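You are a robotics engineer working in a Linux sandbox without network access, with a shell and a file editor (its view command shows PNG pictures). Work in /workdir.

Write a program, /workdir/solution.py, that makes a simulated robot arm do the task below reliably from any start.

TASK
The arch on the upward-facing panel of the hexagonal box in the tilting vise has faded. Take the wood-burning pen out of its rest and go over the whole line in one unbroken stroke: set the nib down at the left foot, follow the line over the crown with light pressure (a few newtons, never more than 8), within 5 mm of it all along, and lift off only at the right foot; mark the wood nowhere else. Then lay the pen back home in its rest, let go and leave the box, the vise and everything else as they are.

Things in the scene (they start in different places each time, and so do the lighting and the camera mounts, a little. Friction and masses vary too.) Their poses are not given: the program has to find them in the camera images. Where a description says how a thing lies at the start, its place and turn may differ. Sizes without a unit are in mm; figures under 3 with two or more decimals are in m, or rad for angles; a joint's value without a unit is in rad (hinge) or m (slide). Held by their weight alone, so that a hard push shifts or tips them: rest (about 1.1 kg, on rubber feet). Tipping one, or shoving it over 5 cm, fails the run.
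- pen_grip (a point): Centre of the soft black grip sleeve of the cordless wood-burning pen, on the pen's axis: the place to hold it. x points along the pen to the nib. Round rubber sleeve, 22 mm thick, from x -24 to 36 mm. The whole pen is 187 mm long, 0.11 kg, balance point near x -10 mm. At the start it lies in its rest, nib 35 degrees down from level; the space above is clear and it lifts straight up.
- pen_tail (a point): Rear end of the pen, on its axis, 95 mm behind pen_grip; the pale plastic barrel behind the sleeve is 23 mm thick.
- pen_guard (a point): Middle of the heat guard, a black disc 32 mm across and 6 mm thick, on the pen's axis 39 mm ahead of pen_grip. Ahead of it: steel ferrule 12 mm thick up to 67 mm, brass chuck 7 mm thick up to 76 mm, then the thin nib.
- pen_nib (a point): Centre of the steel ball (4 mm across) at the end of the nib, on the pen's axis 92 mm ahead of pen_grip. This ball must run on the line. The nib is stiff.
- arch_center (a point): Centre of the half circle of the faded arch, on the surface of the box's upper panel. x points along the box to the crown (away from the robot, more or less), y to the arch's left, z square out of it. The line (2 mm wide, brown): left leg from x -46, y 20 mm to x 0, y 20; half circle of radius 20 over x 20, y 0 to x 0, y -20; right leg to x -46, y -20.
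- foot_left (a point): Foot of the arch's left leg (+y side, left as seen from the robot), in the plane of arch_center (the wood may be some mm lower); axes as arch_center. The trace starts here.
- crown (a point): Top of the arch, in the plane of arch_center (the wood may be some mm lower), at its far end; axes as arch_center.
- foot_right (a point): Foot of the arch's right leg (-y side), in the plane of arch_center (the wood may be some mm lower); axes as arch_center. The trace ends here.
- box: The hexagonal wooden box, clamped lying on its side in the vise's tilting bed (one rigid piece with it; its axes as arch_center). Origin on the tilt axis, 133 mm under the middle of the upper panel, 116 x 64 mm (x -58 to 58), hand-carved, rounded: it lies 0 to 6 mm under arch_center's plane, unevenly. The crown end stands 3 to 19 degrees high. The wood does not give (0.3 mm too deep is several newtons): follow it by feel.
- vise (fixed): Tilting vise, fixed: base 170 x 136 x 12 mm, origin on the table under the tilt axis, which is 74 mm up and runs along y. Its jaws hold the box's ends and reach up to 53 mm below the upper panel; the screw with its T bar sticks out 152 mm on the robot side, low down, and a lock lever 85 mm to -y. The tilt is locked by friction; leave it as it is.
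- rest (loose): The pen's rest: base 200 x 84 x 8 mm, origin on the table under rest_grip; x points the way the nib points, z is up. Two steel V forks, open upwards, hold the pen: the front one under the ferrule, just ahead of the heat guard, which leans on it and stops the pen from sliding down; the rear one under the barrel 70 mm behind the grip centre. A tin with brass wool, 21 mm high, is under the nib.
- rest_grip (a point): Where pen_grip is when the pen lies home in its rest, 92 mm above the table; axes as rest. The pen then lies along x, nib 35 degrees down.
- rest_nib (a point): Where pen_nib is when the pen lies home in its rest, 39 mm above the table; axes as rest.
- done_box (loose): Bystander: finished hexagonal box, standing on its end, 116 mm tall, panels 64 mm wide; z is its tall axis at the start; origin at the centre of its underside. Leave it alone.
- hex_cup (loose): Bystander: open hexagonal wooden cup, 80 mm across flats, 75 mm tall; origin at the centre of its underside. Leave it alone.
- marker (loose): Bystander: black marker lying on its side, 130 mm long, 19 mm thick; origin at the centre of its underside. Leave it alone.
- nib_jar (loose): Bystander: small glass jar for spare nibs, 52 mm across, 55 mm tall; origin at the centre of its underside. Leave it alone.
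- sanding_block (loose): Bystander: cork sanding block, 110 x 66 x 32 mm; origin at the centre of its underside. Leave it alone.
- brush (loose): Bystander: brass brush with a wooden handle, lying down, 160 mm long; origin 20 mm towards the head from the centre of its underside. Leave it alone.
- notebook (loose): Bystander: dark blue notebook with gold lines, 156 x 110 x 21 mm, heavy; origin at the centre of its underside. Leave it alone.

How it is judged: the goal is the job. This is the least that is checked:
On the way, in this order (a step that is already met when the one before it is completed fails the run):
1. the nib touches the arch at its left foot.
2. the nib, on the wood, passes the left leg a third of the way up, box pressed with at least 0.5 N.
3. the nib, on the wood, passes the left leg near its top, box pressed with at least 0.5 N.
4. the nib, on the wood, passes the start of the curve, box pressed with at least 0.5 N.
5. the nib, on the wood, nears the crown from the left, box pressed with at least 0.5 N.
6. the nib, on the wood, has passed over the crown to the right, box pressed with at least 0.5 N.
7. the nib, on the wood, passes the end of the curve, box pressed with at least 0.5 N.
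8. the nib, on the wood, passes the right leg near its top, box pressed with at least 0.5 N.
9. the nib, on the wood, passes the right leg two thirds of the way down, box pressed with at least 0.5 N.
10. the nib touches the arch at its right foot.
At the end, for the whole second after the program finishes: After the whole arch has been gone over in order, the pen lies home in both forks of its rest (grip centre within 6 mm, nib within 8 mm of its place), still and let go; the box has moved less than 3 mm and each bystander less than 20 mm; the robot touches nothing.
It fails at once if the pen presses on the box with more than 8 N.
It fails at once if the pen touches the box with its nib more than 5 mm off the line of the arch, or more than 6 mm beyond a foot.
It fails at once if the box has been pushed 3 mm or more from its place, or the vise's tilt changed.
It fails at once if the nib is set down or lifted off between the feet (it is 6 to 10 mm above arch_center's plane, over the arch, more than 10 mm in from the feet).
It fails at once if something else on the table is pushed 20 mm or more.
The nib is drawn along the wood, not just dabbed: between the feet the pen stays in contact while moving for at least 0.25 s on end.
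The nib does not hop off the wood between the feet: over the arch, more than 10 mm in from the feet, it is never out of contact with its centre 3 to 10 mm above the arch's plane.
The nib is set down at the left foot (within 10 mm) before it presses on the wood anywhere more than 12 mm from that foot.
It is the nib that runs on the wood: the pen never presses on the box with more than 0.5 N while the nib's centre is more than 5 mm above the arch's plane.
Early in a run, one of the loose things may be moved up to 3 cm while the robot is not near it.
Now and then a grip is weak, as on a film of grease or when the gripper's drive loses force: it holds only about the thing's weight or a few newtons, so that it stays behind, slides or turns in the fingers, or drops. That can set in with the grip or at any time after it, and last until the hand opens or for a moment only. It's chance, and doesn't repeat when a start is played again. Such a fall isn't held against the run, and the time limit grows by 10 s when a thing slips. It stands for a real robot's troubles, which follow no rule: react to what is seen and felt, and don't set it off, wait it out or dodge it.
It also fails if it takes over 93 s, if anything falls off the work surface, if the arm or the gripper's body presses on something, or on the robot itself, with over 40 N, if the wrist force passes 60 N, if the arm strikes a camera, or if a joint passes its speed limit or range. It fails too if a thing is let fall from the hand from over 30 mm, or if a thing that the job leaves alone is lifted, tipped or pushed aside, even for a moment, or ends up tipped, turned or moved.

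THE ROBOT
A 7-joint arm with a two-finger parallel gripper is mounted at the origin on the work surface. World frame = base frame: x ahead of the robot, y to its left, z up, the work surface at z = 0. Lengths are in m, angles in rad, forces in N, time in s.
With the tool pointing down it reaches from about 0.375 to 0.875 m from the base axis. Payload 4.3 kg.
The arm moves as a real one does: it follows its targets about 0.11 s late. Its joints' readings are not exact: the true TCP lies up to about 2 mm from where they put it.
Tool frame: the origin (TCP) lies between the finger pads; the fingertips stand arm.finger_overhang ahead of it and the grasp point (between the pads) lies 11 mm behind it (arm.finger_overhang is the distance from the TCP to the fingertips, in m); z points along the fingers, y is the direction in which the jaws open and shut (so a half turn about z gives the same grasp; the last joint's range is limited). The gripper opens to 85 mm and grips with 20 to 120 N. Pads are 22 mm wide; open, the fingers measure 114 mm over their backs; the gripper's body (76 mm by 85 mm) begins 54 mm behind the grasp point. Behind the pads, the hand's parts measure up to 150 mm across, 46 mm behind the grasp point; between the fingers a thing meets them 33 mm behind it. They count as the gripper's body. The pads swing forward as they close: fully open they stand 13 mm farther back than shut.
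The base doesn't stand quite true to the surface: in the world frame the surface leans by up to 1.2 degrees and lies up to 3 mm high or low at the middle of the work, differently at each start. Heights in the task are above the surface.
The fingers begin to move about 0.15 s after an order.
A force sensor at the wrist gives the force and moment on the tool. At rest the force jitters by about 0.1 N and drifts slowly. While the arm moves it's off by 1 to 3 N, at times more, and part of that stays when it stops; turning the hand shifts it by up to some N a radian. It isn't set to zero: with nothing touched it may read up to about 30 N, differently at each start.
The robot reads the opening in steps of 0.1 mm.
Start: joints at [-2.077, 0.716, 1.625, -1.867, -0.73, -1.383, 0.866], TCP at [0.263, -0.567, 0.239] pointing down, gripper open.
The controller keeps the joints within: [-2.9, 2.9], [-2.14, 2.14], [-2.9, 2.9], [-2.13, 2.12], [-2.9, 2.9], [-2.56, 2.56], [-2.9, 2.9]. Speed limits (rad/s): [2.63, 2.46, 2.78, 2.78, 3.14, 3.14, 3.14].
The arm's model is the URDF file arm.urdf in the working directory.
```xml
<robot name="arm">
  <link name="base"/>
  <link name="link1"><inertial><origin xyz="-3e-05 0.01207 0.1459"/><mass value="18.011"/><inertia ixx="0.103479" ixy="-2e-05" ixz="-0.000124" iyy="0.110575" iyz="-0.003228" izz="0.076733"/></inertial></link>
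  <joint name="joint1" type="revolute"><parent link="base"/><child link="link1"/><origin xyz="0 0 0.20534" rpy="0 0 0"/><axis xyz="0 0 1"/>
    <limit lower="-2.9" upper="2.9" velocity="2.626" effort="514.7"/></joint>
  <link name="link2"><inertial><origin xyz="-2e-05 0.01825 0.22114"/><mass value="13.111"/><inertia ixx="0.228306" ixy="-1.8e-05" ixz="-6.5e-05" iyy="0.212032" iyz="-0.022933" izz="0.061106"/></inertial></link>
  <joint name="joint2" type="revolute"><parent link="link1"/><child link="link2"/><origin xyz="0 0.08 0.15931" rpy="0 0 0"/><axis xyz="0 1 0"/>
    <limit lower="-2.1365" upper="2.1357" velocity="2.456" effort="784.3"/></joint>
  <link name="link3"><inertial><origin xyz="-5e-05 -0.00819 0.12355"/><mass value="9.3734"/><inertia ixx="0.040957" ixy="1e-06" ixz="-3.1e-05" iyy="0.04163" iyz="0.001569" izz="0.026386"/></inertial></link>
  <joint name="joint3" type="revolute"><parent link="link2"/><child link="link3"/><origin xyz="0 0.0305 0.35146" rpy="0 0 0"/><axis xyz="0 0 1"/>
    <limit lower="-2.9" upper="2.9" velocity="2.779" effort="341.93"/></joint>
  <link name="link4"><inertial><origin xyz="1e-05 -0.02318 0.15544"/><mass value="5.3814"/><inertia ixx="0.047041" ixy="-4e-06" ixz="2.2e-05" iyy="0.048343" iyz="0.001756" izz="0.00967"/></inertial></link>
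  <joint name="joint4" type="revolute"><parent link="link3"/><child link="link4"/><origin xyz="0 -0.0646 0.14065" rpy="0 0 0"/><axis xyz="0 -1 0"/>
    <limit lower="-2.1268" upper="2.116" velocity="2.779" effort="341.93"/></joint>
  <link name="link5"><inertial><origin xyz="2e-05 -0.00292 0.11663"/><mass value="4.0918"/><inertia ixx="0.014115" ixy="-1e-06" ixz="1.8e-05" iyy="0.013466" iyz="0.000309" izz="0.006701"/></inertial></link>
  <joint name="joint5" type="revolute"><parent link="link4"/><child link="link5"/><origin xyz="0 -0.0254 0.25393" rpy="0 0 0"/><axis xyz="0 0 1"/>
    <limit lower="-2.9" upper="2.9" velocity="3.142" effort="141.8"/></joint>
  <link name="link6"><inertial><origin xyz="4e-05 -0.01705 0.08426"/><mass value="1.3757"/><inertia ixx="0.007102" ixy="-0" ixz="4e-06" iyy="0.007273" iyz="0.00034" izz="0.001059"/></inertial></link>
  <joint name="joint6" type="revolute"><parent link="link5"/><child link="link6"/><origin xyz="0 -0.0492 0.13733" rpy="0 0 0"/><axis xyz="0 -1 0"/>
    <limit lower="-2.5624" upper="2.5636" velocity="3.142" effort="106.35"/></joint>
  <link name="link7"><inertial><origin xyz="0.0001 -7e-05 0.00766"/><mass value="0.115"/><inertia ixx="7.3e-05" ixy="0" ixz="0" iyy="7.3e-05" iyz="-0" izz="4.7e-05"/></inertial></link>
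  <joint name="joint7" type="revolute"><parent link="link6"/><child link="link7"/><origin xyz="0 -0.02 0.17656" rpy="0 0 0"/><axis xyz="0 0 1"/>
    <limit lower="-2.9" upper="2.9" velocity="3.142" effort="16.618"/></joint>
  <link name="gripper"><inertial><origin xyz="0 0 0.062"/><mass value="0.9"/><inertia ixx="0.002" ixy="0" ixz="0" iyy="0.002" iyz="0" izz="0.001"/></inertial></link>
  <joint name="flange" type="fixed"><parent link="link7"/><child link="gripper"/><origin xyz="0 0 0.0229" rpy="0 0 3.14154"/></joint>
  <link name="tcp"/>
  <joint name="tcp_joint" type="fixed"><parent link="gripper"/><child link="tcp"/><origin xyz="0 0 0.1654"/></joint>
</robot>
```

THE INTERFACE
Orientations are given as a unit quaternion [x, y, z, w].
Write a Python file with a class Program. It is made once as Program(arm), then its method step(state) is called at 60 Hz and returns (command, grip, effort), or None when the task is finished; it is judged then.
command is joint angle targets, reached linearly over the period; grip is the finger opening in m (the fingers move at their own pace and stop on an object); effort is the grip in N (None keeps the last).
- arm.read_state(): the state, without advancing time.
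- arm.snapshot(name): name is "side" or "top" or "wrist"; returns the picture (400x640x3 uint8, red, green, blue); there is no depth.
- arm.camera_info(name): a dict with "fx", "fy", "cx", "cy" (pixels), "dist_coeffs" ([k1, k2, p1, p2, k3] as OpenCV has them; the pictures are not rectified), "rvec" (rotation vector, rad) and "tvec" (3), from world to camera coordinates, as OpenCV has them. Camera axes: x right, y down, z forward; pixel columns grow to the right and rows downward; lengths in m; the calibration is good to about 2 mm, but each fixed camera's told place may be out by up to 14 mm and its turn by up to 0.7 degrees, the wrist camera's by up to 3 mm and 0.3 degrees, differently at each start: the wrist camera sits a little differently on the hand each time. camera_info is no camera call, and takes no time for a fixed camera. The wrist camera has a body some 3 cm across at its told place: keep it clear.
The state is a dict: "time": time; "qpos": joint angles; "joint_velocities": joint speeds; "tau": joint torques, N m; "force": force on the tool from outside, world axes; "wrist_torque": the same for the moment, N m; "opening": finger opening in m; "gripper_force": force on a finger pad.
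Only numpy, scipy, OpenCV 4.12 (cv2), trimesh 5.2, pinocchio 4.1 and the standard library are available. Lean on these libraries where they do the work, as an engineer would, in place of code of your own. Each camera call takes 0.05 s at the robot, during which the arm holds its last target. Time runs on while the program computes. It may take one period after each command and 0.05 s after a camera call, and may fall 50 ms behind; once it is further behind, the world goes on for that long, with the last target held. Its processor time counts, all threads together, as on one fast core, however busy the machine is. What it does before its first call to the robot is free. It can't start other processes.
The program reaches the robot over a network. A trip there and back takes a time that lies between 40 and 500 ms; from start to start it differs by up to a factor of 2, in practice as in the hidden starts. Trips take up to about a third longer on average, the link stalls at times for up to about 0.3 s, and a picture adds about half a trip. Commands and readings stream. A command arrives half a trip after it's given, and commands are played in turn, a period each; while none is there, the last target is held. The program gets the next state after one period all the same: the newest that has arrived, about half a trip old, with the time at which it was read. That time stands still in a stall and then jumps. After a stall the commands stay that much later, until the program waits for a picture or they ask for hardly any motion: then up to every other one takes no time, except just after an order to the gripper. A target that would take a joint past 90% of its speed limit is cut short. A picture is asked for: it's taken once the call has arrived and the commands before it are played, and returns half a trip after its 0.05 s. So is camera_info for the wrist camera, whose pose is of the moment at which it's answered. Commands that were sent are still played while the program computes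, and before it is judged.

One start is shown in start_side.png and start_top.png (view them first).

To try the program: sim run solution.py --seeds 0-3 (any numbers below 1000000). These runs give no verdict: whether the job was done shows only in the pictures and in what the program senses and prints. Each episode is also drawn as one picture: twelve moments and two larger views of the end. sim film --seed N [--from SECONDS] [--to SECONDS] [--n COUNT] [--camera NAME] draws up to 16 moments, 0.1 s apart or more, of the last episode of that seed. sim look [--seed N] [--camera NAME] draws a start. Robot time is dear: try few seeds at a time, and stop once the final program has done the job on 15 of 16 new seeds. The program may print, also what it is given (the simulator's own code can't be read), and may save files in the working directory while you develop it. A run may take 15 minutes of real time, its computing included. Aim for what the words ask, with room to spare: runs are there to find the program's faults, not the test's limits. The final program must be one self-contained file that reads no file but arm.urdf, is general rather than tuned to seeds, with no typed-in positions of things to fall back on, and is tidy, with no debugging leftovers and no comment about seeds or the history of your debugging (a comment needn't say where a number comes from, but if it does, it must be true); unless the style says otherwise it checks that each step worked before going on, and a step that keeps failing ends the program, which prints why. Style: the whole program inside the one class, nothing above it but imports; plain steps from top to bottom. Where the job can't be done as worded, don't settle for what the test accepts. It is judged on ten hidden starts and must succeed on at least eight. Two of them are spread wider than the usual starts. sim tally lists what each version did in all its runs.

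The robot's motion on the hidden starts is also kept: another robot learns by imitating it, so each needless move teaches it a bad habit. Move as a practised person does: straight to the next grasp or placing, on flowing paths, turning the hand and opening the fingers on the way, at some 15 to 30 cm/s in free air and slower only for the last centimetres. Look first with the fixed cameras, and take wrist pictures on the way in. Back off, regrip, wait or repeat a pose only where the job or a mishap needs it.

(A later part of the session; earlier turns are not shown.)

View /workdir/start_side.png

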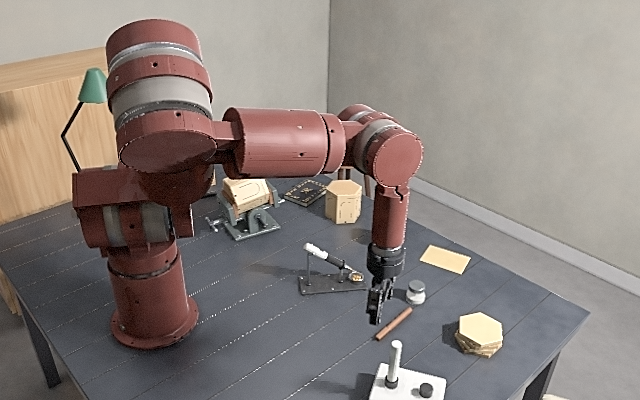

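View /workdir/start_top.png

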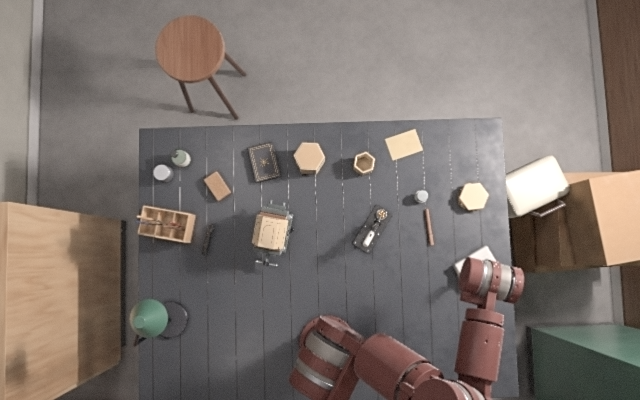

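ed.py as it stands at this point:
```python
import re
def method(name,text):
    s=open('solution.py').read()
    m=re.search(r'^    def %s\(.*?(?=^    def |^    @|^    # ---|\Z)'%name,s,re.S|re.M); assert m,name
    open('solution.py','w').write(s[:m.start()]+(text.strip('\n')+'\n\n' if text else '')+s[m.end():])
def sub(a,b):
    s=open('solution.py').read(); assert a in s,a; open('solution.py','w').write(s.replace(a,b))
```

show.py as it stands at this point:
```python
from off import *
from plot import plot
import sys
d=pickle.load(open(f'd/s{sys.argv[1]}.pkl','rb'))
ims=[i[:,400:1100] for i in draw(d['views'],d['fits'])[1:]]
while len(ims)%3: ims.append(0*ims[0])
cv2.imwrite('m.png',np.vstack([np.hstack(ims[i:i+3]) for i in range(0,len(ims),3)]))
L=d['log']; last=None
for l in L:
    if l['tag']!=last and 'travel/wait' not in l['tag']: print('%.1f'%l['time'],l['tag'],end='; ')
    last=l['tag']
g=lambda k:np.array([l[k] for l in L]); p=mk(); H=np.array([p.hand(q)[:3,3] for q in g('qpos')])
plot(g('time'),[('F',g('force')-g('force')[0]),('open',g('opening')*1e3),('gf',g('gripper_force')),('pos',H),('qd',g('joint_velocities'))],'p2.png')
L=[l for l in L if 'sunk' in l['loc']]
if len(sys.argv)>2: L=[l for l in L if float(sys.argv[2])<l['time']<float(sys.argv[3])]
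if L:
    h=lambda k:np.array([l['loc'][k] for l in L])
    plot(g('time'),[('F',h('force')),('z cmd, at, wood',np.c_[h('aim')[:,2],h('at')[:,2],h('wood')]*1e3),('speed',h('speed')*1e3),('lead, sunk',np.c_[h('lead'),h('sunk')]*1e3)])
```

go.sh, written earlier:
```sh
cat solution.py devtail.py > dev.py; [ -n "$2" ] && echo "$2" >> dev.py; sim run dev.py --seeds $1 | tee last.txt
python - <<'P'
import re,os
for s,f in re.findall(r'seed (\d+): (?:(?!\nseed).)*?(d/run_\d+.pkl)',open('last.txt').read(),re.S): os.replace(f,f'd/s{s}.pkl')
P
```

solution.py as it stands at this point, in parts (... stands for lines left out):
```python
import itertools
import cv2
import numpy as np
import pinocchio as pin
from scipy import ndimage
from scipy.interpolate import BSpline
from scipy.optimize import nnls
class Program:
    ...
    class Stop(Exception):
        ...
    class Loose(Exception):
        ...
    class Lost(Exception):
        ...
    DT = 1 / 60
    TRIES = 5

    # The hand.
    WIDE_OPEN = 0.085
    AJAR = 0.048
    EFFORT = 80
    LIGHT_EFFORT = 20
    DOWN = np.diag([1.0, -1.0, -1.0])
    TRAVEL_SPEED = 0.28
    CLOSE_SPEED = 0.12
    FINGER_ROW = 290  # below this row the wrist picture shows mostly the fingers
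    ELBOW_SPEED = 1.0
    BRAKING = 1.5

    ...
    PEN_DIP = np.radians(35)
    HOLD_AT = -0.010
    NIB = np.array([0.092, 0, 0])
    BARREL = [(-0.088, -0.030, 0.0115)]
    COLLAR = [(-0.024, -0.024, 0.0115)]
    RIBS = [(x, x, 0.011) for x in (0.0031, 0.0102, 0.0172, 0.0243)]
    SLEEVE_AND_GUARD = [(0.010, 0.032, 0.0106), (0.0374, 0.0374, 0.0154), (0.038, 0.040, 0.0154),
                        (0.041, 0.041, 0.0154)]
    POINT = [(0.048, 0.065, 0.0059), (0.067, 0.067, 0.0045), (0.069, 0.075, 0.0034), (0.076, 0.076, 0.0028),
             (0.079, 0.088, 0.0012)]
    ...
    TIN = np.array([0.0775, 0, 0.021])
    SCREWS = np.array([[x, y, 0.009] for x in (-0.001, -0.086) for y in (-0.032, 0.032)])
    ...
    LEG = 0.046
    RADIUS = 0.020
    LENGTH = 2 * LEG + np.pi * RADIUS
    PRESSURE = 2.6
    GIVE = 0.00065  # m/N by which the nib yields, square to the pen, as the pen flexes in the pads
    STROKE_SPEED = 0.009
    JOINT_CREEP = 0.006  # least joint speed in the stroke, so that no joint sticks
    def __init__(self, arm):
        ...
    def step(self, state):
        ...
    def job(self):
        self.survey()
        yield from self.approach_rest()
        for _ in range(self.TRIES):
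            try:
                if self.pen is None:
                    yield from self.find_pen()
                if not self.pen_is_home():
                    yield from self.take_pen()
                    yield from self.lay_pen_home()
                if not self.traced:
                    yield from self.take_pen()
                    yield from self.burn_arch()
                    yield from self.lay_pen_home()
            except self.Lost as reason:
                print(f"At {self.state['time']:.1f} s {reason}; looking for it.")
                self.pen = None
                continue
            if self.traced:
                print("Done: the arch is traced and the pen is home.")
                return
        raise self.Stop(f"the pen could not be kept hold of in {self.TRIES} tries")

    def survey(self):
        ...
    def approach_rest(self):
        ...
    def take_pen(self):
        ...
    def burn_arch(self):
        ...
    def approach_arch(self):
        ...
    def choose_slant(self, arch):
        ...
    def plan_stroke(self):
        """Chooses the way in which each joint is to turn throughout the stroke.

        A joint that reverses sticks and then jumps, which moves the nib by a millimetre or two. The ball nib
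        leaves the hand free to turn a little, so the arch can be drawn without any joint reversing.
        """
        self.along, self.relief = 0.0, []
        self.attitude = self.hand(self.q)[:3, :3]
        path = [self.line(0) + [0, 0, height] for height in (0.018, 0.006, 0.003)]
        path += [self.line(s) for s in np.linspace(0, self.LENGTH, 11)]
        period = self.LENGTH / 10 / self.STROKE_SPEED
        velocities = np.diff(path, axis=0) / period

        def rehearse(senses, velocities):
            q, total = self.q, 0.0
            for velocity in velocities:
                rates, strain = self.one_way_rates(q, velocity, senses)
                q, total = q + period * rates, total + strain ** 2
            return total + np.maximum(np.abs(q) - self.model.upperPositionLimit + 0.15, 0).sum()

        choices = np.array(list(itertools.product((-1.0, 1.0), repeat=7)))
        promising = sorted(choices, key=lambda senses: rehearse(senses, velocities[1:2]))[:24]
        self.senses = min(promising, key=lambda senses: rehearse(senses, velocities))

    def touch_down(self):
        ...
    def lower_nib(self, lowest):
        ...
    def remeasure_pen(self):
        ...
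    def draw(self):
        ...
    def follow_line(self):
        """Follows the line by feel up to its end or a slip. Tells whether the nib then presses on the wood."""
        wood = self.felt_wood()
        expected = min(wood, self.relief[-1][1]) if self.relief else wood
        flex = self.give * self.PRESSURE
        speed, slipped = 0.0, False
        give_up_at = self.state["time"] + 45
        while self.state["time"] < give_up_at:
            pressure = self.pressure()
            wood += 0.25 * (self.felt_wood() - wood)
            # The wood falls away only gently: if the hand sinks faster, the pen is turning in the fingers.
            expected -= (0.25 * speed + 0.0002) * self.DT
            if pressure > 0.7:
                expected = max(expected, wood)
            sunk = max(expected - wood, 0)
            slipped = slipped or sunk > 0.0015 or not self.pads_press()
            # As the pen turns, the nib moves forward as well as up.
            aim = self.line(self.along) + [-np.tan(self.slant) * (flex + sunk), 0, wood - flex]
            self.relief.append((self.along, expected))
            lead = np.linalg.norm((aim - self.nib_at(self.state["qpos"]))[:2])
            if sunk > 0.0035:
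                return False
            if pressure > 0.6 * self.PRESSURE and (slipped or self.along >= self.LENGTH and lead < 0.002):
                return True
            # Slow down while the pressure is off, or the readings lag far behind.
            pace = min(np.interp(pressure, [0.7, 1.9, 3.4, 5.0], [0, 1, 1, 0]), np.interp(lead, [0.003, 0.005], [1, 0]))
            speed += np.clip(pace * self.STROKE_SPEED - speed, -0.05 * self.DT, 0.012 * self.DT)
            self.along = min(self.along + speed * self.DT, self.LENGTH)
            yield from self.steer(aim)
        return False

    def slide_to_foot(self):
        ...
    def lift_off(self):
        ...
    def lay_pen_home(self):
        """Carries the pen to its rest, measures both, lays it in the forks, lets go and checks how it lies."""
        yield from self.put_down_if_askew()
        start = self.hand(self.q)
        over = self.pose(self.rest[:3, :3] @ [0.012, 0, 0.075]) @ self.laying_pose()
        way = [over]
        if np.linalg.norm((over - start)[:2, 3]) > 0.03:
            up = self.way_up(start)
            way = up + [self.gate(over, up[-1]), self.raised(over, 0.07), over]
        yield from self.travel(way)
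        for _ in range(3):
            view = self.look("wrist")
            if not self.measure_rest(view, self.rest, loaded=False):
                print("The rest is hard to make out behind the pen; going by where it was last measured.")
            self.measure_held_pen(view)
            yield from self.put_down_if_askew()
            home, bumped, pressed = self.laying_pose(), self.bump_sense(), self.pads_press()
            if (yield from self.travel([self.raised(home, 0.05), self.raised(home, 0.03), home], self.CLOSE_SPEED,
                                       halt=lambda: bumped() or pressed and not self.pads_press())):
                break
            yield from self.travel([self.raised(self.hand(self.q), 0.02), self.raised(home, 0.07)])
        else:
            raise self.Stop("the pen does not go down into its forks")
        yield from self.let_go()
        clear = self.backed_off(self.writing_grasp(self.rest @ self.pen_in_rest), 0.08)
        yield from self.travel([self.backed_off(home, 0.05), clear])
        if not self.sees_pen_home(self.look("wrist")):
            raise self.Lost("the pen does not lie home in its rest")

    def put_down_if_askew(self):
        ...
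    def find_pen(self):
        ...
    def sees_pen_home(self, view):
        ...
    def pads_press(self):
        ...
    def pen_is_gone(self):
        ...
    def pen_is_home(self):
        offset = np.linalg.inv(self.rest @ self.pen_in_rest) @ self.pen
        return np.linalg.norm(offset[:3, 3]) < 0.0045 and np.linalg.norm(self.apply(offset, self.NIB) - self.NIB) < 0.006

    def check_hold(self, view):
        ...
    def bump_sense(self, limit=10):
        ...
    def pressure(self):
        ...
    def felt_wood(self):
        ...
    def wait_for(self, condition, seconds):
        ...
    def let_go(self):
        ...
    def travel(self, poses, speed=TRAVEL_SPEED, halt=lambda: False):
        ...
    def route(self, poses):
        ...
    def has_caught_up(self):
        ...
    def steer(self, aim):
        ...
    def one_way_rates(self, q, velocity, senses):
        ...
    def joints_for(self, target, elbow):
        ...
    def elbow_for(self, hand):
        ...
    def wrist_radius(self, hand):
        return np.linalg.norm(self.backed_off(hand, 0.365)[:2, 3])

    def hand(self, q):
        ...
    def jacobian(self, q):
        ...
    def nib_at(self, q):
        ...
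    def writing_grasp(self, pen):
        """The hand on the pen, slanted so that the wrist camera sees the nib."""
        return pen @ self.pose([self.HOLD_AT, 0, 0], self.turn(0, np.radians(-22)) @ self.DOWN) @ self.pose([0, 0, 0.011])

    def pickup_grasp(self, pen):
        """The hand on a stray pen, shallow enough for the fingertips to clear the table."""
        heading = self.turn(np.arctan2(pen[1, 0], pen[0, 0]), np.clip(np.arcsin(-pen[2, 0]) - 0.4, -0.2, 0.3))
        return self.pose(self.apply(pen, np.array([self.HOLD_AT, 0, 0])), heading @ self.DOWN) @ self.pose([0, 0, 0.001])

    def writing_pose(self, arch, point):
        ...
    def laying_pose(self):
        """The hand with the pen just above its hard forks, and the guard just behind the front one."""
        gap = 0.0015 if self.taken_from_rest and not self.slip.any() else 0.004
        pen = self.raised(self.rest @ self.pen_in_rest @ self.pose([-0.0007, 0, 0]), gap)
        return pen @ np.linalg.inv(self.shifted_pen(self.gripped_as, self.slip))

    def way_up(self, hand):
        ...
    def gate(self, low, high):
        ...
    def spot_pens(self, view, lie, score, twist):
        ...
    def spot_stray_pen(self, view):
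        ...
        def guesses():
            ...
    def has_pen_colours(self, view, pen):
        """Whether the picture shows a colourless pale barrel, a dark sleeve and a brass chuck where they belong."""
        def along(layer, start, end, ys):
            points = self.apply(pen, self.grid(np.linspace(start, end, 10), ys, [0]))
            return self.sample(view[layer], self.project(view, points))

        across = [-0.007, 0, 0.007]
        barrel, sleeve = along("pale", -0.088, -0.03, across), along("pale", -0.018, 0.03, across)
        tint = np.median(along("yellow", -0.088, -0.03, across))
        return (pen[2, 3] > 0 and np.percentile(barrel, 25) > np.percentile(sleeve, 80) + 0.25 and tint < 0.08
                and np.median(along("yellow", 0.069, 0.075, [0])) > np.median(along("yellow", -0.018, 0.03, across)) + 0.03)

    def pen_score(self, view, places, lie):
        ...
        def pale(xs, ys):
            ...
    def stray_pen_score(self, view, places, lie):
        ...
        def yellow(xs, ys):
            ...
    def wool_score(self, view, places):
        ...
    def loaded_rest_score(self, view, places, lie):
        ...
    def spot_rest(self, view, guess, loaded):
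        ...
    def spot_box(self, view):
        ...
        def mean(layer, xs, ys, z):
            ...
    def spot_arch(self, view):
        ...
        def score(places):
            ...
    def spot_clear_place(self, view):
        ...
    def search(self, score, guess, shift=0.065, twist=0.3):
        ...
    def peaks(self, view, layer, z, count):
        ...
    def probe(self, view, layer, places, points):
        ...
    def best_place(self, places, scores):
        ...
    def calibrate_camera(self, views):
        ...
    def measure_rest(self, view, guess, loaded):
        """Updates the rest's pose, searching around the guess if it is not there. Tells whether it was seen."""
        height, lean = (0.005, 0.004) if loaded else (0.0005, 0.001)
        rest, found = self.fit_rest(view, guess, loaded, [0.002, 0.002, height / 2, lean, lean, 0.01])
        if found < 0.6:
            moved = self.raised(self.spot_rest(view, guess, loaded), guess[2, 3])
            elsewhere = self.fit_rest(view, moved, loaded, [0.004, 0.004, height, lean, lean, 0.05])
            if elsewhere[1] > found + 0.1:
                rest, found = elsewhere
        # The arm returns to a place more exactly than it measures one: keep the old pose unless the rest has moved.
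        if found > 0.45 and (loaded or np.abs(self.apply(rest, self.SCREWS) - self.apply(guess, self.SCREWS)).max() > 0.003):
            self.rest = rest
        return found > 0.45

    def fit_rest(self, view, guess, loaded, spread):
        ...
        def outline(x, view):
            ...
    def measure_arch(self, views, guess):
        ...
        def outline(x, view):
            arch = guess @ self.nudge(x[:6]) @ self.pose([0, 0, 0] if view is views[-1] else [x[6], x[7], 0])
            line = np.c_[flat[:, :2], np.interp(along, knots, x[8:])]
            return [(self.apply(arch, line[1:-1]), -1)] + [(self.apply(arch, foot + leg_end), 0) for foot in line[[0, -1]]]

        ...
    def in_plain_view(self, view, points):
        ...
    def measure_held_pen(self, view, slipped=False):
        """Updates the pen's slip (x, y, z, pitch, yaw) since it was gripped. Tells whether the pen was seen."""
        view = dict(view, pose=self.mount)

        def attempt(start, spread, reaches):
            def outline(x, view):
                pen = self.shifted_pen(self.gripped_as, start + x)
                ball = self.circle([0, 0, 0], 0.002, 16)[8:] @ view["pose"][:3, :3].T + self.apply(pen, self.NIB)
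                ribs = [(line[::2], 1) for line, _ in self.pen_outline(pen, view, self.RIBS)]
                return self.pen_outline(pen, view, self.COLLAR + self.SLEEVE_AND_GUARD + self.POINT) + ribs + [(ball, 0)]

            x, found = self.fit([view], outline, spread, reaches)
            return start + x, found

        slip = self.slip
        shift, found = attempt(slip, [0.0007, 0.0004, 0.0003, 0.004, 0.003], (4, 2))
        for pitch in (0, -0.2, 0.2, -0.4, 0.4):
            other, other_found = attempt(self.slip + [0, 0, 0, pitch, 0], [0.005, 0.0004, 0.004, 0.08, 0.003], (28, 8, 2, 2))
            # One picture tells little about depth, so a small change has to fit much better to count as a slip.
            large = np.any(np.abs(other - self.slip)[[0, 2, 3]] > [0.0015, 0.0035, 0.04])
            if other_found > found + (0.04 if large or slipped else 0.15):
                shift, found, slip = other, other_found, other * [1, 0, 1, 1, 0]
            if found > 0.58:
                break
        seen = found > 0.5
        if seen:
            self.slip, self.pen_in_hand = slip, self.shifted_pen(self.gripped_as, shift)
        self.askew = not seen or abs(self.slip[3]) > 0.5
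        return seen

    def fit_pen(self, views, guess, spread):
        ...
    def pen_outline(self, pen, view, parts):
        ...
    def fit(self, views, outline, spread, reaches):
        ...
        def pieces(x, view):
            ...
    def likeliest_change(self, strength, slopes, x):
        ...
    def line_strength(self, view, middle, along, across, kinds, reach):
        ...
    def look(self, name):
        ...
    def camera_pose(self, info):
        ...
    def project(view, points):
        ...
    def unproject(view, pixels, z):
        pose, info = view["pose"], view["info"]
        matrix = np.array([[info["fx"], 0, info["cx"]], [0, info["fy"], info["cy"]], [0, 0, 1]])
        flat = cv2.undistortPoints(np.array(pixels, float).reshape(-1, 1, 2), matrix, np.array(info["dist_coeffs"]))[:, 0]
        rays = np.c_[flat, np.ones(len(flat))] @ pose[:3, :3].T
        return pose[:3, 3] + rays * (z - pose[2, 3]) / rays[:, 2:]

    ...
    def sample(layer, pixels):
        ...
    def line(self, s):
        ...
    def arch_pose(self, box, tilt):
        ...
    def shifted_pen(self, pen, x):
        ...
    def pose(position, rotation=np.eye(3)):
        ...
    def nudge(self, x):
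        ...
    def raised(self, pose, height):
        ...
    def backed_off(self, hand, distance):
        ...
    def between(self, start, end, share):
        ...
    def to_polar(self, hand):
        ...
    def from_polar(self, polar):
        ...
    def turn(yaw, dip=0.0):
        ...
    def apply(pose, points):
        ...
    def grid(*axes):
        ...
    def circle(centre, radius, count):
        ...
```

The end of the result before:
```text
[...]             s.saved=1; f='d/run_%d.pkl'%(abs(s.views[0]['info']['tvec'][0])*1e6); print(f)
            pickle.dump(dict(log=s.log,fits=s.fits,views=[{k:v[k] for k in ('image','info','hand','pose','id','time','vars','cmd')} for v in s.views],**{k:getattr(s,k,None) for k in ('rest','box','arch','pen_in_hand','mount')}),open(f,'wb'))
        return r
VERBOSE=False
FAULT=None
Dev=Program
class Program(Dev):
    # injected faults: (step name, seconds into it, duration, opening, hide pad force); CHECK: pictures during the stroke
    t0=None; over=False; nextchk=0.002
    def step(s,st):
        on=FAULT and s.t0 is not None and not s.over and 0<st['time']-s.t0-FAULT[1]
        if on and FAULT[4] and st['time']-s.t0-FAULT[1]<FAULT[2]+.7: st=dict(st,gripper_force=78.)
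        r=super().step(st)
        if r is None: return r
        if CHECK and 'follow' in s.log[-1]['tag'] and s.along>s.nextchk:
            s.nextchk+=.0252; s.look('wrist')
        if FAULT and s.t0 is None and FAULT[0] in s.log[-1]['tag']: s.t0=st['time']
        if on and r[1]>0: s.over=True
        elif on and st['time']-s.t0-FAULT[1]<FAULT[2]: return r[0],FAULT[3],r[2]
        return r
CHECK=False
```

```bash
cd /workdir && cp solution.py sol_prev.py && python - <<'P'
from ed import *
sub('''            if (yield from self.travel([self.raised(home, 0.05), self.raised(home, 0.03), home], self.CLOSE_SPEED,
                                       halt=lambda: bumped() or pressed and not self.pads_press())):
                break
''','''            yield from self.travel([self.raised(home, 0.05), self.raised(home, 0.03), home], self.CLOSE_SPEED,
                                   halt=lambda: bumped() or pressed and not self.pads_press())
            if np.linalg.norm((self.hand(self.q) - home)[:3, 3]) < 0.002:
                break
''')
sub("gap = 0.0015 if","gap = 0.002 if")
sub('''        return np.linalg.norm(offset[:3, 3]) < 0.0045 and np.linalg.norm(self.apply(offset, self.NIB) - self.NIB) < 0.006
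''','''        grip_error, nib_error = np.linalg.norm([offset[:3, 3], self.apply(offset, self.NIB) - self.NIB], axis=1)
        return grip_error < 0.0045 and nib_error < 0.006
''')
sub('''        return pen @ self.pose([self.HOLD_AT, 0, 0], self.turn(0, np.radians(-22)) @ self.DOWN) @ self.pose([0, 0, 0.011])
''','''        between_pads = pen @ self.pose([self.HOLD_AT, 0, 0], self.turn(0, np.radians(-22)) @ self.DOWN)
        return between_pads @ self.pose([0, 0, 0.011])
''')
sub('''        return self.pose(self.apply(pen, np.array([self.HOLD_AT, 0, 0])), heading @ self.DOWN) @ self.pose([0, 0, 0.001])
''','''        between_tips = self.pose(self.apply(pen, np.array([self.HOLD_AT, 0, 0])), heading @ self.DOWN)
        return between_tips @ self.pose([0, 0, 0.001])
''')
sub('''        return (pen[2, 3] > 0 and np.percentile(barrel, 25) > np.percentile(sleeve, 80) + 0.25 and tint < 0.08
                and np.median(along("yellow", 0.069, 0.075, [0])) > np.median(along("yellow", -0.018, 0.03, across)) + 0.03)
''','''        brass = np.median(along("yellow", 0.069, 0.075, [0])) - np.median(along("yellow", -0.018, 0.03, across))
        contrast = np.percentile(barrel, 25) - np.percentile(sleeve, 80)
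        return pen[2, 3] > 0 and contrast > 0.25 and tint < 0.08 and brass > 0.03
''')
sub('''        if found > 0.45 and (loaded or np.abs(self.apply(rest, self.SCREWS) - self.apply(guess, self.SCREWS)).max() > 0.003):
''','''        shift = np.abs(self.apply(rest, self.SCREWS) - self.apply(guess, self.SCREWS)).max()
        if found > 0.45 and (loaded or shift > 0.003):
''')
sub('''            return [(self.apply(arch, line[1:-1]), -1)] + [(self.apply(arch, foot + leg_end), 0) for foot in line[[0, -1]]]
''','''            ends = [(self.apply(arch, foot + leg_end), 0) for foot in line[[0, -1]]]
            return [(self.apply(arch, line[1:-1]), -1)] + ends
''')
sub('''                return self.pen_outline(pen, view, self.COLLAR + self.SLEEVE_AND_GUARD + self.POINT) + ribs + [(ball, 0)]
''','''                body = self.pen_outline(pen, view, self.COLLAR + self.SLEEVE_AND_GUARD + self.POINT)
                return body + ribs + [(ball, 0)]
''')
sub('''            other, other_found = attempt(self.slip + [0, 0, 0, pitch, 0], [0.005, 0.0004, 0.004, 0.08, 0.003], (28, 8, 2, 2))
''','''            turned = self.slip + [0, 0, 0, pitch, 0]
            other, other_found = attempt(turned, [0.005, 0.0004, 0.004, 0.08, 0.003], (28, 8, 2, 2))
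''')
sub('''        flat = cv2.undistortPoints(np.array(pixels, float).reshape(-1, 1, 2), matrix, np.array(info["dist_coeffs"]))[:, 0]
        rays = np.c_[flat, np.ones(len(flat))]''','''        flat = cv2.undistortPoints(np.array(pixels, float).reshape(-1, 1, 2), matrix, np.array(info["dist_coeffs"]))
        rays = np.c_[flat[:, 0], np.ones(len(flat))]''')
sub("self.backed_off(hand, 0.365)","self.backed_off(hand, self.WRIST_TO_TCP)")
sub("    DOWN = np.diag","    WRIST_TO_TCP = 0.365\n    DOWN = np.diag")
s=open('solution.py').read().rstrip('\n')+'\n'; open('solution.py','w').write(s)
P
awk 'length>120' solution.py; bash go.sh 1000-1003
```

```text
seed 1000: ran (39.34 s, 0.46 s of it while the program computed)
  peaks (forces smoothed over 0.04 s; joint_speed as a share of its limit): {'wrist_N': 9.07, 'joint_speed': 0.48}
  printed:
    Done: the arch is traced and the pen is home.
    stroke 14.5-32.3 Fn min 1.5 |F| max 4.0 wood 0.3 [-0.1 2.0] sunk 0.2 rot [ 2.6  10.96 -0.75] tilt 21.2
    pen off home [-0.2  -0.21  0.35] slip [0. 0. 0. 0. 0.] weak pad ticks 0
    rest:0.49 rest:0.81 came:0.80 rest:0.79 atte:0.70 atte:0.71 arch:1.00 atte:0.70 atte:0.72 arch:1.00 rest:0.80 atte:0.67 atte:0.72 rest:0.92 pen:0.81
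    d/run_17673.pkl
seed 1001: ran (39.28 s, 0.41 s of it while the program computed)
  peaks (forces smoothed over 0.04 s; joint_speed as a share of its limit): {'wrist_N': 16.49, 'joint_speed': 0.48}
  printed:
    Done: the arch is traced and the pen is home.
    stroke 14.4-32.0 Fn min 1.1 |F| max 4.0 wood -1.3 [-1.8 1.2] sunk 0.3 rot [ 2.84 12.06 -1.03] tilt 7.5
    pen off home [-0.03 -0.27  1.  ] slip [  2.01   0.     0.45 -87.66  -0.  ] weak pad ticks 7
    rest:0.86 came:0.76 rest:0.80 atte:0.50 atte:0.72 arch:1.00 atte:0.76 atte:0.79 arch:1.00 rest:0.71 atte:0.79 atte:0.78 rest:0.86 pen:0.75
    d/run_35670.pkl
seed 1002: ran (41.4 s, 0.43 s of it while the program computed)
  peaks (forces smoothed over 0.04 s; joint_speed as a share of its limit): {'wrist_N': 8.23, 'joint_speed': 0.37}
  printed:
    Done: the arch is traced and the pen is home.
    stroke 15.4-33.4 Fn min 0.9 |F| max 4.6 wood -1.0 [-1.3 1.5] sunk 0.2 rot [ 2.99 10.01 -1.03] tilt 19.5
    pen off home [ 0.05 -0.31 -0.25] slip [0. 0. 0. 0. 0.] weak pad ticks 0
    rest:0.48 rest:0.80 came:0.82 rest:0.82 atte:0.74 atte:0.74 arch:1.00 atte:0.72 atte:0.72 arch:1.00 rest:0.84 atte:0.65 atte:0.71 rest:0.88 pen:0.79
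    d/run_16939.pkl
seed 1003: ran (41.71 s, 0.42 s of it while the program computed)
  peaks (forces smoothed over 0.04 s; joint_speed as a share of its limit): {'wrist_N': 5.59, 'joint_speed': 0.41}
  printed:
    Done: the arch is traced and the pen is home.
    stroke 15.0-33.9 Fn min 1.5 |F| max 4.3 wood -1.1 [-1.4 1.7] sunk 0.2 rot [-1.02 12.41 -1.02] tilt 17.5
    pen off home [0.17 0.1  0.4 ] slip [0. 0. 0. 0. 0.] weak pad ticks 0
    rest:0.42 rest:0.85 came:0.83 rest:0.77 atte:0.72 atte:0.76 arch:1.00 atte:0.77 atte:0.80 arch:1.00 rest:0.81 atte:0.65 atte:0.70 rest:0.94 pen:0.62
    d/run_20476.pkl
seed 1000 drawn, picture: /workdir/pics/film_33_1000.png
seed 1001 drawn, picture: /workdir/pics/film_33_1001.png
seed 1002 drawn, picture: /workdir/pics/film_33_1002.png
seed 1003 drawn, picture: /workdir/pics/film_33_1003.png
4 run
```

```bash
cd /workdir && cat > pk.py <<'P'
import pickle,sys,numpy as np
np.set_printoptions(precision=1,suppress=True)
for s in sys.argv[1:]:
    L=pickle.load(open(f'd/s{s}.pkl','rb'))['log']
    F=np.array([l['force'] for l in L]); d=np.linalg.norm(F-np.median(F,0),axis=1); i=d.argmax()
    print(s,L[i]['time'],L[i]['tag'],F[i]-np.median(F,0),'open',L[i]['opening'],'weak at',[round(l['time'],1) for l in L if l['hold'] and l['gripper_force']<50][:1])
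P
python pk.py 1000 1001 1002 1003; python show.py 1001
```

View /workdir/p2.png

View /workdir/pics/film_33_1001.png

```text
1000 7.0667 burn_arch/approach_arch/travel [-1.7  4.4  7.5] open 0.019895 weak at []
1001 36.35 lay_pen_home/let_go/wait_for [ 8.3 -0.3 18.9] open 0.019665000000000002 weak at [7.0]
1002 7.0 burn_arch/approach_arch/travel [1.6 1.6 8.2] open 0.019895 weak at []
1003 6.3083 burn_arch/approach_arch/travel [ 1.8 -1.6  6.4] open 0.019895 weak at []
0.0 approach_rest/travel; 3.1 approach_rest/travel; 4.5 take_pen/travel; 5.7 take_pen/wait_for; 6.1 burn_arch/approach_arch/travel; 8.6 burn_arch/approach_arch/travel; 10.2 burn_arch/touch_down/lower_nib/steer; 14.4 burn_arch/draw/follow_line/steer; 32.0 burn_arch/lift_off/steer; 32.4 lay_pen_home/travel; 35.0 lay_pen_home/travel; 36.3 lay_pen_home/let_go/wait_for; 36.6 lay_pen_home/travel; 37.7 ;
```

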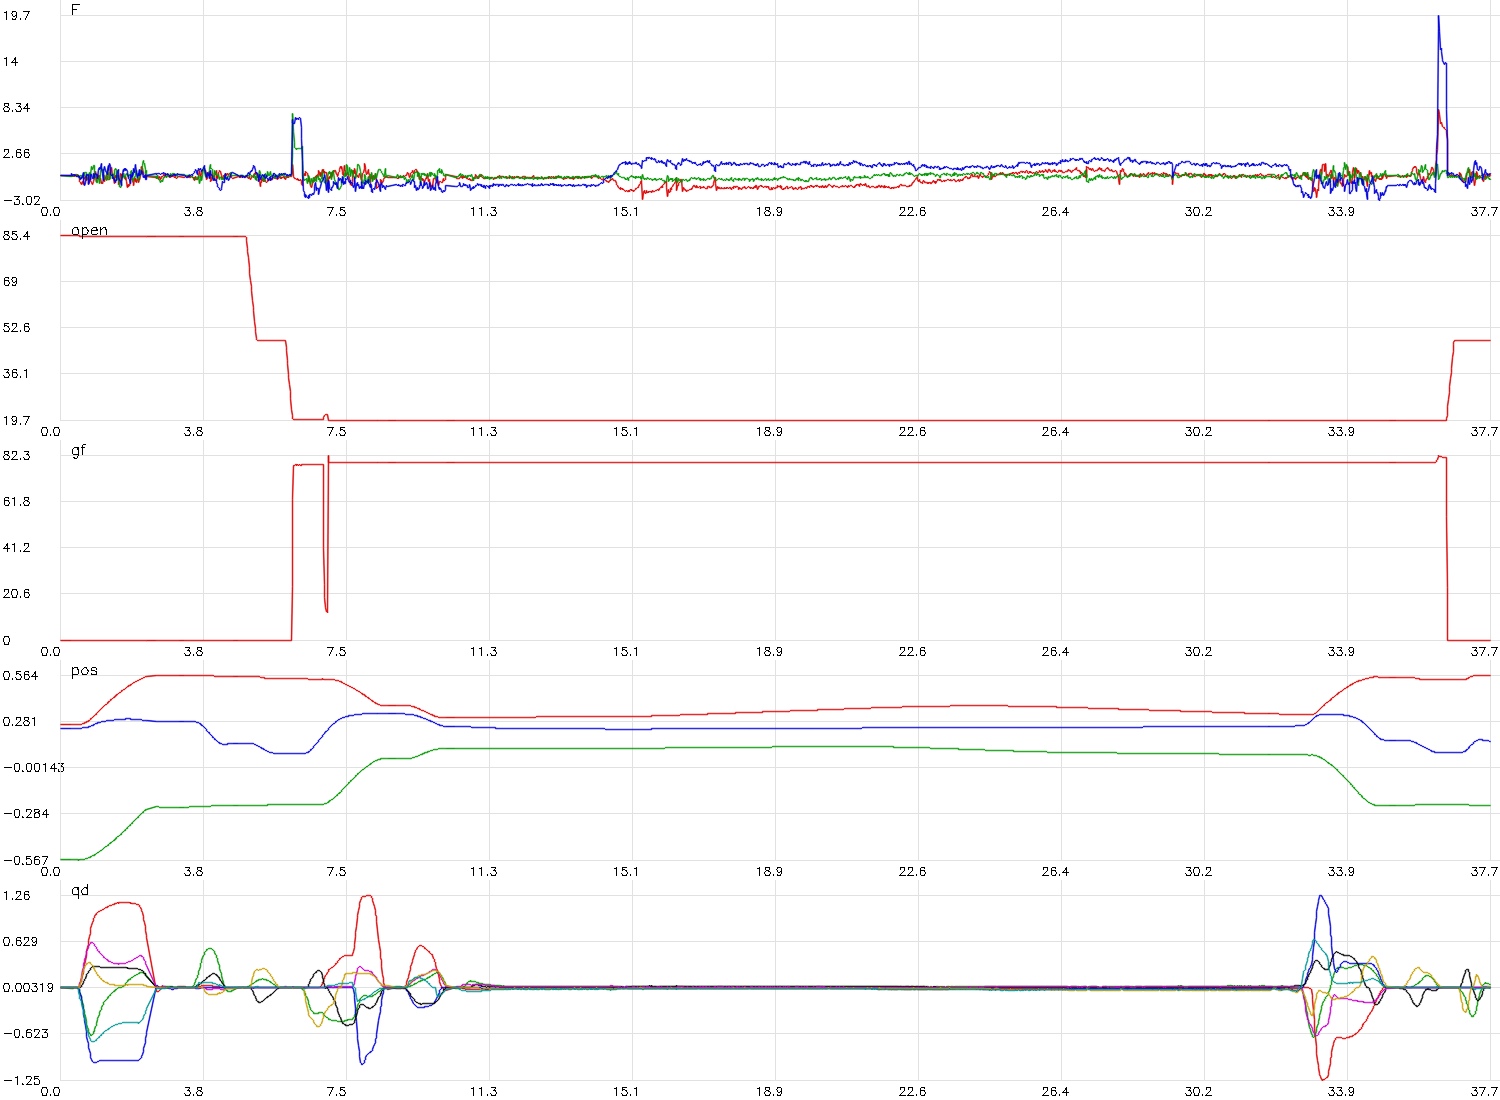

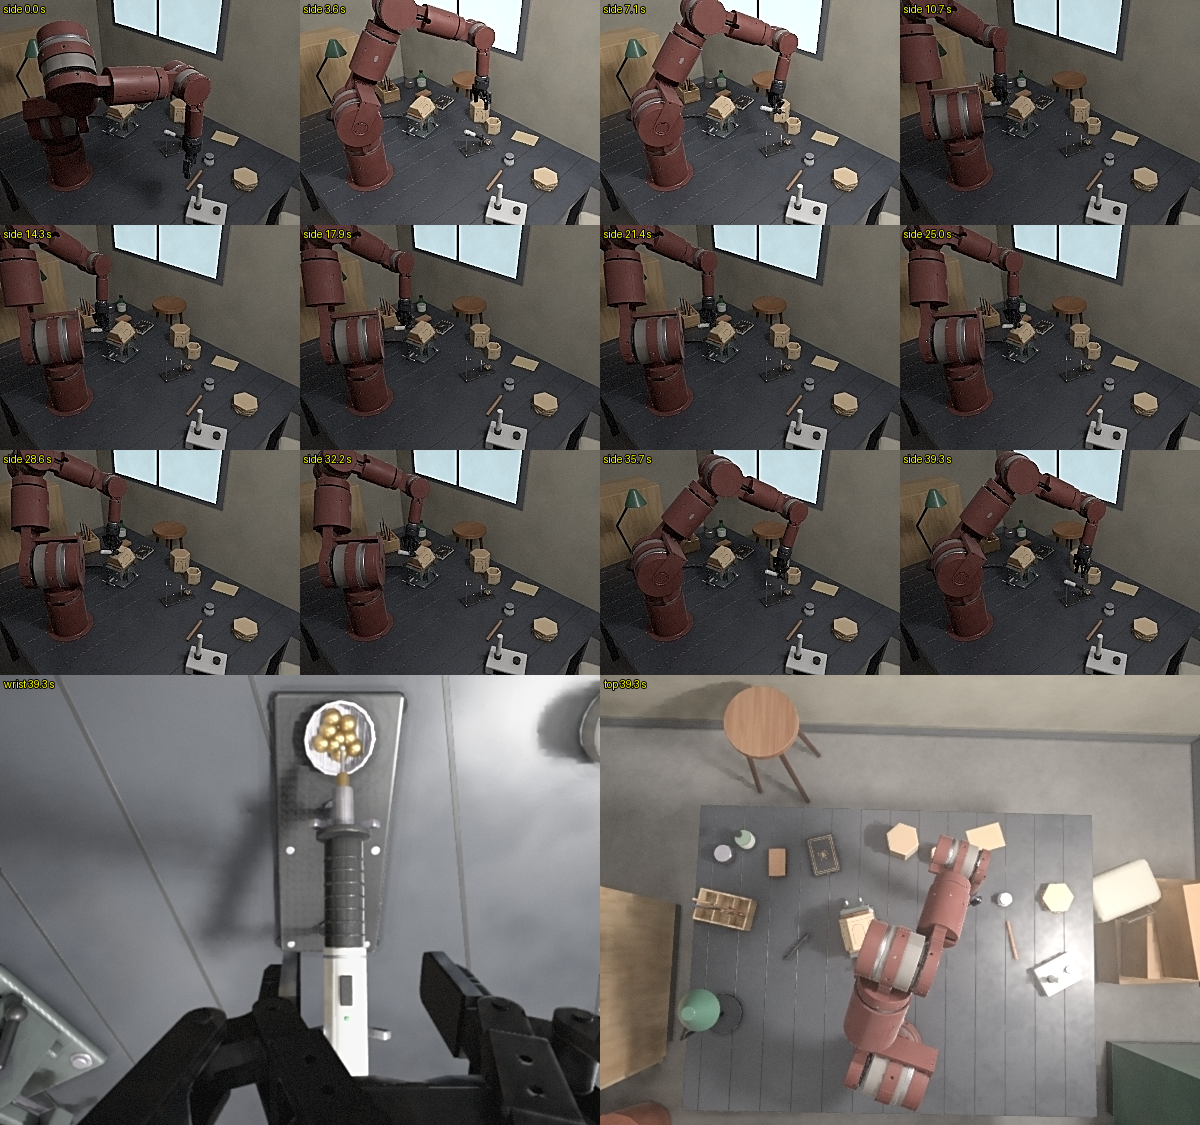

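```bash
cd /workdir && cat > fk2.py <<'P'
import pickle,sys,numpy as np,pinocchio as pin
np.set_printoptions(precision=2,suppress=True)
m=pin.buildModelFromUrdf('arm.urdf');d=m.createData();t=m.getFrameId('tcp')
def H(q): pin.framesForwardKinematics(m,d,np.array(q)); return d.oMf[t].homogeneous
for s in sys.argv[1:]:
    D=pickle.load(open(f'd/s{s}.pkl','rb'));L=D['log']
    i=[k for k,l in enumerate(L) if 'lay_pen_home/let_go' in l['tag']][0]
    F0=np.mean([l['force'] for l in L[i-40:i-25]],0);T0=np.mean([l['wrist_torque'] for l in L[i-40:i-25]],0)
    zc=H(L[i]['cmd'])[:3,3]
    print(s)
    for l in L[i-16:i+16:2]:
        h=H(l['qpos']);P=h@D['pen_in_hand'];R=P[:3,:3]
        F=l['force']-F0;T=l['wrist_torque']-T0
        o=(h@np.array([0,0,-.1654,1]))[:3]
        print('%.2f'%l['time'],(h[:3,3]-zc)*1e3,F@R,T@R,(T+np.cross(o-P[:3,3],F))@R)
P
python fk2.py 1001 8 10
```

```text
1001
36.08 [-0.31  0.18 21.07] [ 0.27 -0.62 -0.64] [-0.01 -0.03  0.  ] [ 0.08 -0.03  0.04]
36.11 [ 0.18  0.03 17.1 ] [ 0.08 -0.77 -0.19] [ 0.   -0.04 -0.02] [ 0.12 -0.04  0.03]
36.13 [ 0.39 -0.04 14.23] [ 0.36 -0.29 -0.38] [-0.   -0.03 -0.  ] [0.04 0.   0.02]
36.17 [ 0.42 -0.06 10.64] [ 1.07 -0.03 -0.32] [-0.01 -0.03 -0.  ] [-0.    0.11  0.  ]
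36.20 [0.22 0.01 7.43] [ 0.72 -0.08 -0.51] [-0.01 -0.04  0.  ] [-0.    0.04  0.01]
36.24 [-0.24  0.17  4.06] [ 0.43 -0.52 -0.97] [-0.   -0.03 -0.01] [ 0.07 -0.02  0.02]
36.27 [-0.53  0.27  2.45] [0.52 0.74 0.17] [ 0.17 -0.01  0.  ] [ 0.06  0.08 -0.04]
36.30 [-0.84  0.39  0.82] [-0.83  1.51  4.33] [ 0.32  0.24 -0.01] [ 0.1   0.36 -0.1 ]
36.34 [-0.95  0.4  -0.32] [-4.78  1.61 19.73] [ 0.3   0.2  -0.05] [ 0.06  0.61 -0.15]
36.38 [-0.71  0.33 -0.61] [-5.04  1.41 19.23] [ 0.32  0.28 -0.04] [ 0.1   0.63 -0.12]
36.41 [-0.48  0.26 -0.68] [-4.6   1.69 16.86] [ 0.34  0.3  -0.02] [ 0.08  0.58 -0.12]
36.44 [-0.35  0.22 -0.73] [-4.3   1.86 15.41] [ 0.35  0.35 -0.02] [ 0.06  0.59 -0.13]
36.48 [-0.29  0.2  -0.75] [-4.2   1.68 15.1 ] [ 0.36  0.32 -0.01] [ 0.11  0.55 -0.11]
36.50 [-0.27  0.2  -0.76] [-4.09  1.82 14.8 ] [ 0.35  0.34 -0.01] [ 0.08  0.58 -0.11]
36.54 [-0.27  0.19 -0.77] [-4.46  1.76 14.81] [ 0.36  0.37 -0.02] [ 0.1   0.56 -0.13]
36.57 [-0.26  0.2  -0.81] [0.24 1.16 6.39] [ 0.27 -0.12  0.01] [ 0.09  0.28 -0.06]
8
10.54 [-0.26 -1.46 16.87] [ 0.24 -0.18 -0.71] [ 0.01 -0.04 -0.  ] [ 0.04 -0.05  0.01]
10.57 [ 0.02 -1.56 13.18] [ 0.44 -0.65 -0.35] [ 0.01 -0.05 -0.01] [ 0.11 -0.01  0.03]
10.61 [ 0.   -1.55  9.79] [ 0.33  0.37 -0.16] [ 0.01 -0.07 -0.  ] [-0.04 -0.03 -0.03]
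10.64 [-0.26 -1.44  6.78] [ 0.54 -0.26 -0.36] [ 0.01 -0.03  0.02] [0.04 0.03 0.03]
10.68 [-0.67 -1.26  4.24] [ 0.19  0.05 -0.51] [ 0.01 -0.03 -0.01] [ 0.   -0.04 -0.01]
10.71 [-1.09 -1.07  2.21] [ 0.46 -0.41 -0.61] [ 0.   -0.03  0.02] [ 0.07 -0.    0.04]
10.74 [-1.39 -0.91  0.74] [-0.19  3.28  4.72] [ 0.67 -0.25  0.25] [0.18 0.03 0.04]
10.78 [-1.34 -0.76 -0.16] [-1.09  7.73  9.28] [ 1.33 -0.37  0.48] [ 0.19  0.07 -0.01]
10.81 [-1.05 -0.66 -0.58] [-1.57  6.35  5.92] [ 1.13 -0.13  0.4 ] [ 0.2   0.02 -0.  ]
10.84 [-0.73 -0.59 -0.68] [-0.92  5.46  4.23] [ 1.01 -0.1   0.33] [ 0.21  0.04 -0.02]
10.88 [-0.59 -0.54 -0.72] [-0.92  4.88  4.24] [ 0.86 -0.06  0.26] [ 0.15  0.08 -0.05]
10.91 [-0.56 -0.53 -0.73] [-1.01  4.21  4.17] [ 0.77 -0.06  0.26] [ 0.15  0.06 -0.01]
10.94 [-0.56 -0.53 -0.73] [-1.05  4.29  4.16] [ 0.8  -0.05  0.25] [ 0.17  0.06 -0.03]
10.97 [-0.55 -0.53 -0.73] [-1.    4.23  4.01] [ 0.78 -0.06  0.26] [ 0.16  0.05 -0.01]
11.01 [-0.53 -0.54 -0.74] [-0.91  4.27  3.85] [ 0.78 -0.05  0.26] [ 0.15  0.06 -0.01]
11.04 [-0.52 -0.55 -0.74] [0.1  2.43 3.23] [ 0.46 -0.2   0.14] [ 0.11  0.02 -0.01]
10
32.02 [-0.33 -0.58 11.98] [ 1.45 -0.61 -1.13] [-0.03 -0.07 -0.01] [0.06 0.08 0.03]
32.05 [-0.62 -0.59 10.22] [ 0.81 -0.3  -1.09] [-0.01 -0.05 -0.01] [0.03 0.   0.01]
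32.08 [-1.05 -0.6   8.46] [-0.08  0.03 -0.7 ] [-0.01 -0.05  0.01] [-0.01 -0.1   0.  ]
32.12 [-1.22 -0.59  7.08] [-0.07  0.46 -0.54] [-0.   -0.02 -0.  ] [-0.07 -0.07 -0.03]
32.16 [-0.9  -0.58  5.54] [-0.08  0.1  -0.29] [-0.   -0.02  0.01] [-0.02 -0.05 -0.  ]
32.18 [-0.52 -0.56  4.64] [-0.11 -0.05 -0.71] [-0.   -0.04  0.01] [ 0.01 -0.1   0.01]
32.22 [-0.02 -0.56  3.51] [ 0.03 -0.52 -0.5 ] [-0.   -0.03 -0.01] [ 0.07 -0.05  0.02]
32.25 [ 0.29 -0.56  2.48] [ 0.45 -0.4  -0.73] [-0.02 -0.03 -0.02] [ 0.04 -0.01  0.01]
32.28 [ 0.34 -0.57  1.63] [-0.07 -0.2  -0.63] [-0.02 -0.05 -0.02] [ 0.01 -0.1  -0.01]
32.33 [ 0.14 -0.57  0.86] [ 0.11 -0.33 -0.46] [ 0.01 -0.03 -0.01] [ 0.05 -0.04  0.01]
32.35 [-0.02 -0.57  0.55] [-0.02 -0.05 -0.63] [ 0.01 -0.02 -0.  ] [ 0.02 -0.06  0.  ]
32.38 [-0.17 -0.57  0.31] [-0.09  0.06 -0.58] [ 0.01 -0.03 -0.  ] [ 0.   -0.08 -0.01]
32.42 [-0.21 -0.58  0.23] [ 0.07 -0.02 -0.29] [-0.   -0.04  0.  ] [ 0.   -0.05  0.  ]
32.45 [-0.21 -0.58  0.24] [-0.12 -0.04 -0.22] [-0.01 -0.03 -0.  ] [-0.01 -0.06  0.  ]
32.48 [-0.21 -0.58  0.23] [-0.   -0.03 -0.34] [-0.01 -0.02 -0.  ] [-0.   -0.04  0.  ]
32.52 [-0.21 -0.58  0.24] [-0.89  0.06  0.96] [-0.    0.06  0.01] [-0.01 -0.02  0.  ]
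```

```bash
cd /workdir && python - <<'P'
from ed import *
sub("not self.slip.any() else 0.004","not self.slip.any() else 0.005")
sub('''                print("Done: the arch is traced and the pen is home.")
''','''                off_home = 1000 * np.linalg.norm((self.pen - self.rest @ self.pen_in_rest)[:3, 3])
                print(f"Done: the arch is traced with {min(self.loads):.1f} to {max(self.loads):.1f} N on the nib, "
                      f"and the pen lies {off_home:.1f} mm from home.")
''')
sub("self.along, self.relief = 0.0, []","self.along, self.relief, self.loads = 0.0, [], []")
sub('''            self.relief.append((self.along, expected))
''','''            self.relief.append((self.along, expected))
            if self.along > 0.001:
                self.loads += [pressure, np.linalg.norm(self.state["force"] - self.no_force)]
''')
P
awk 'length>120' solution.py; sim run solution.py --seeds 2000-2003
```

```text
seed 2000: ran (44.15 s, 0.27 s of it while the program computed)
  peaks (forces smoothed over 0.04 s; joint_speed as a share of its limit): {'wrist_N': 7.24, 'joint_speed': 0.32}
  printed:
    Done: the arch is traced with 1.0 to 5.1 N on the nib, and the pen lies 1.7 mm from home.
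seed 2001: ran (45.76 s, 0.28 s of it while the program computed)
  peaks (forces smoothed over 0.04 s; joint_speed as a share of its limit): {'wrist_N': 8.82, 'joint_speed': 0.34}
  printed:
    Done: the arch is traced with 1.6 to 4.7 N on the nib, and the pen lies 0.6 mm from home.
seed 2002: ran (40.23 s, 0.22 s of it while the program computed)
  peaks (forces smoothed over 0.04 s; joint_speed as a share of its limit): {'wrist_N': 8.34, 'joint_speed': 0.36}
  printed:
    Done: the arch is traced with 1.6 to 4.1 N on the nib, and the pen lies 0.4 mm from home.
seed 2003: ran (44.26 s, 0.3 s of it while the program computed)
  peaks (forces smoothed over 0.04 s; joint_speed as a share of its limit): {'wrist_N': 8.66, 'joint_speed': 0.3}
  printed:
    Done: the arch is traced with 1.6 to 4.2 N on the nib, and the pen lies 0.6 mm from home.
seed 2000 drawn, picture: /workdir/pics/film_37_2000.png
seed 2001 drawn, picture: /workdir/pics/film_37_2001.png
seed 2002 drawn, picture: /workdir/pics/film_37_2002.png
seed 2003 drawn, picture: /workdir/pics/film_37_2003.png
4 run
```

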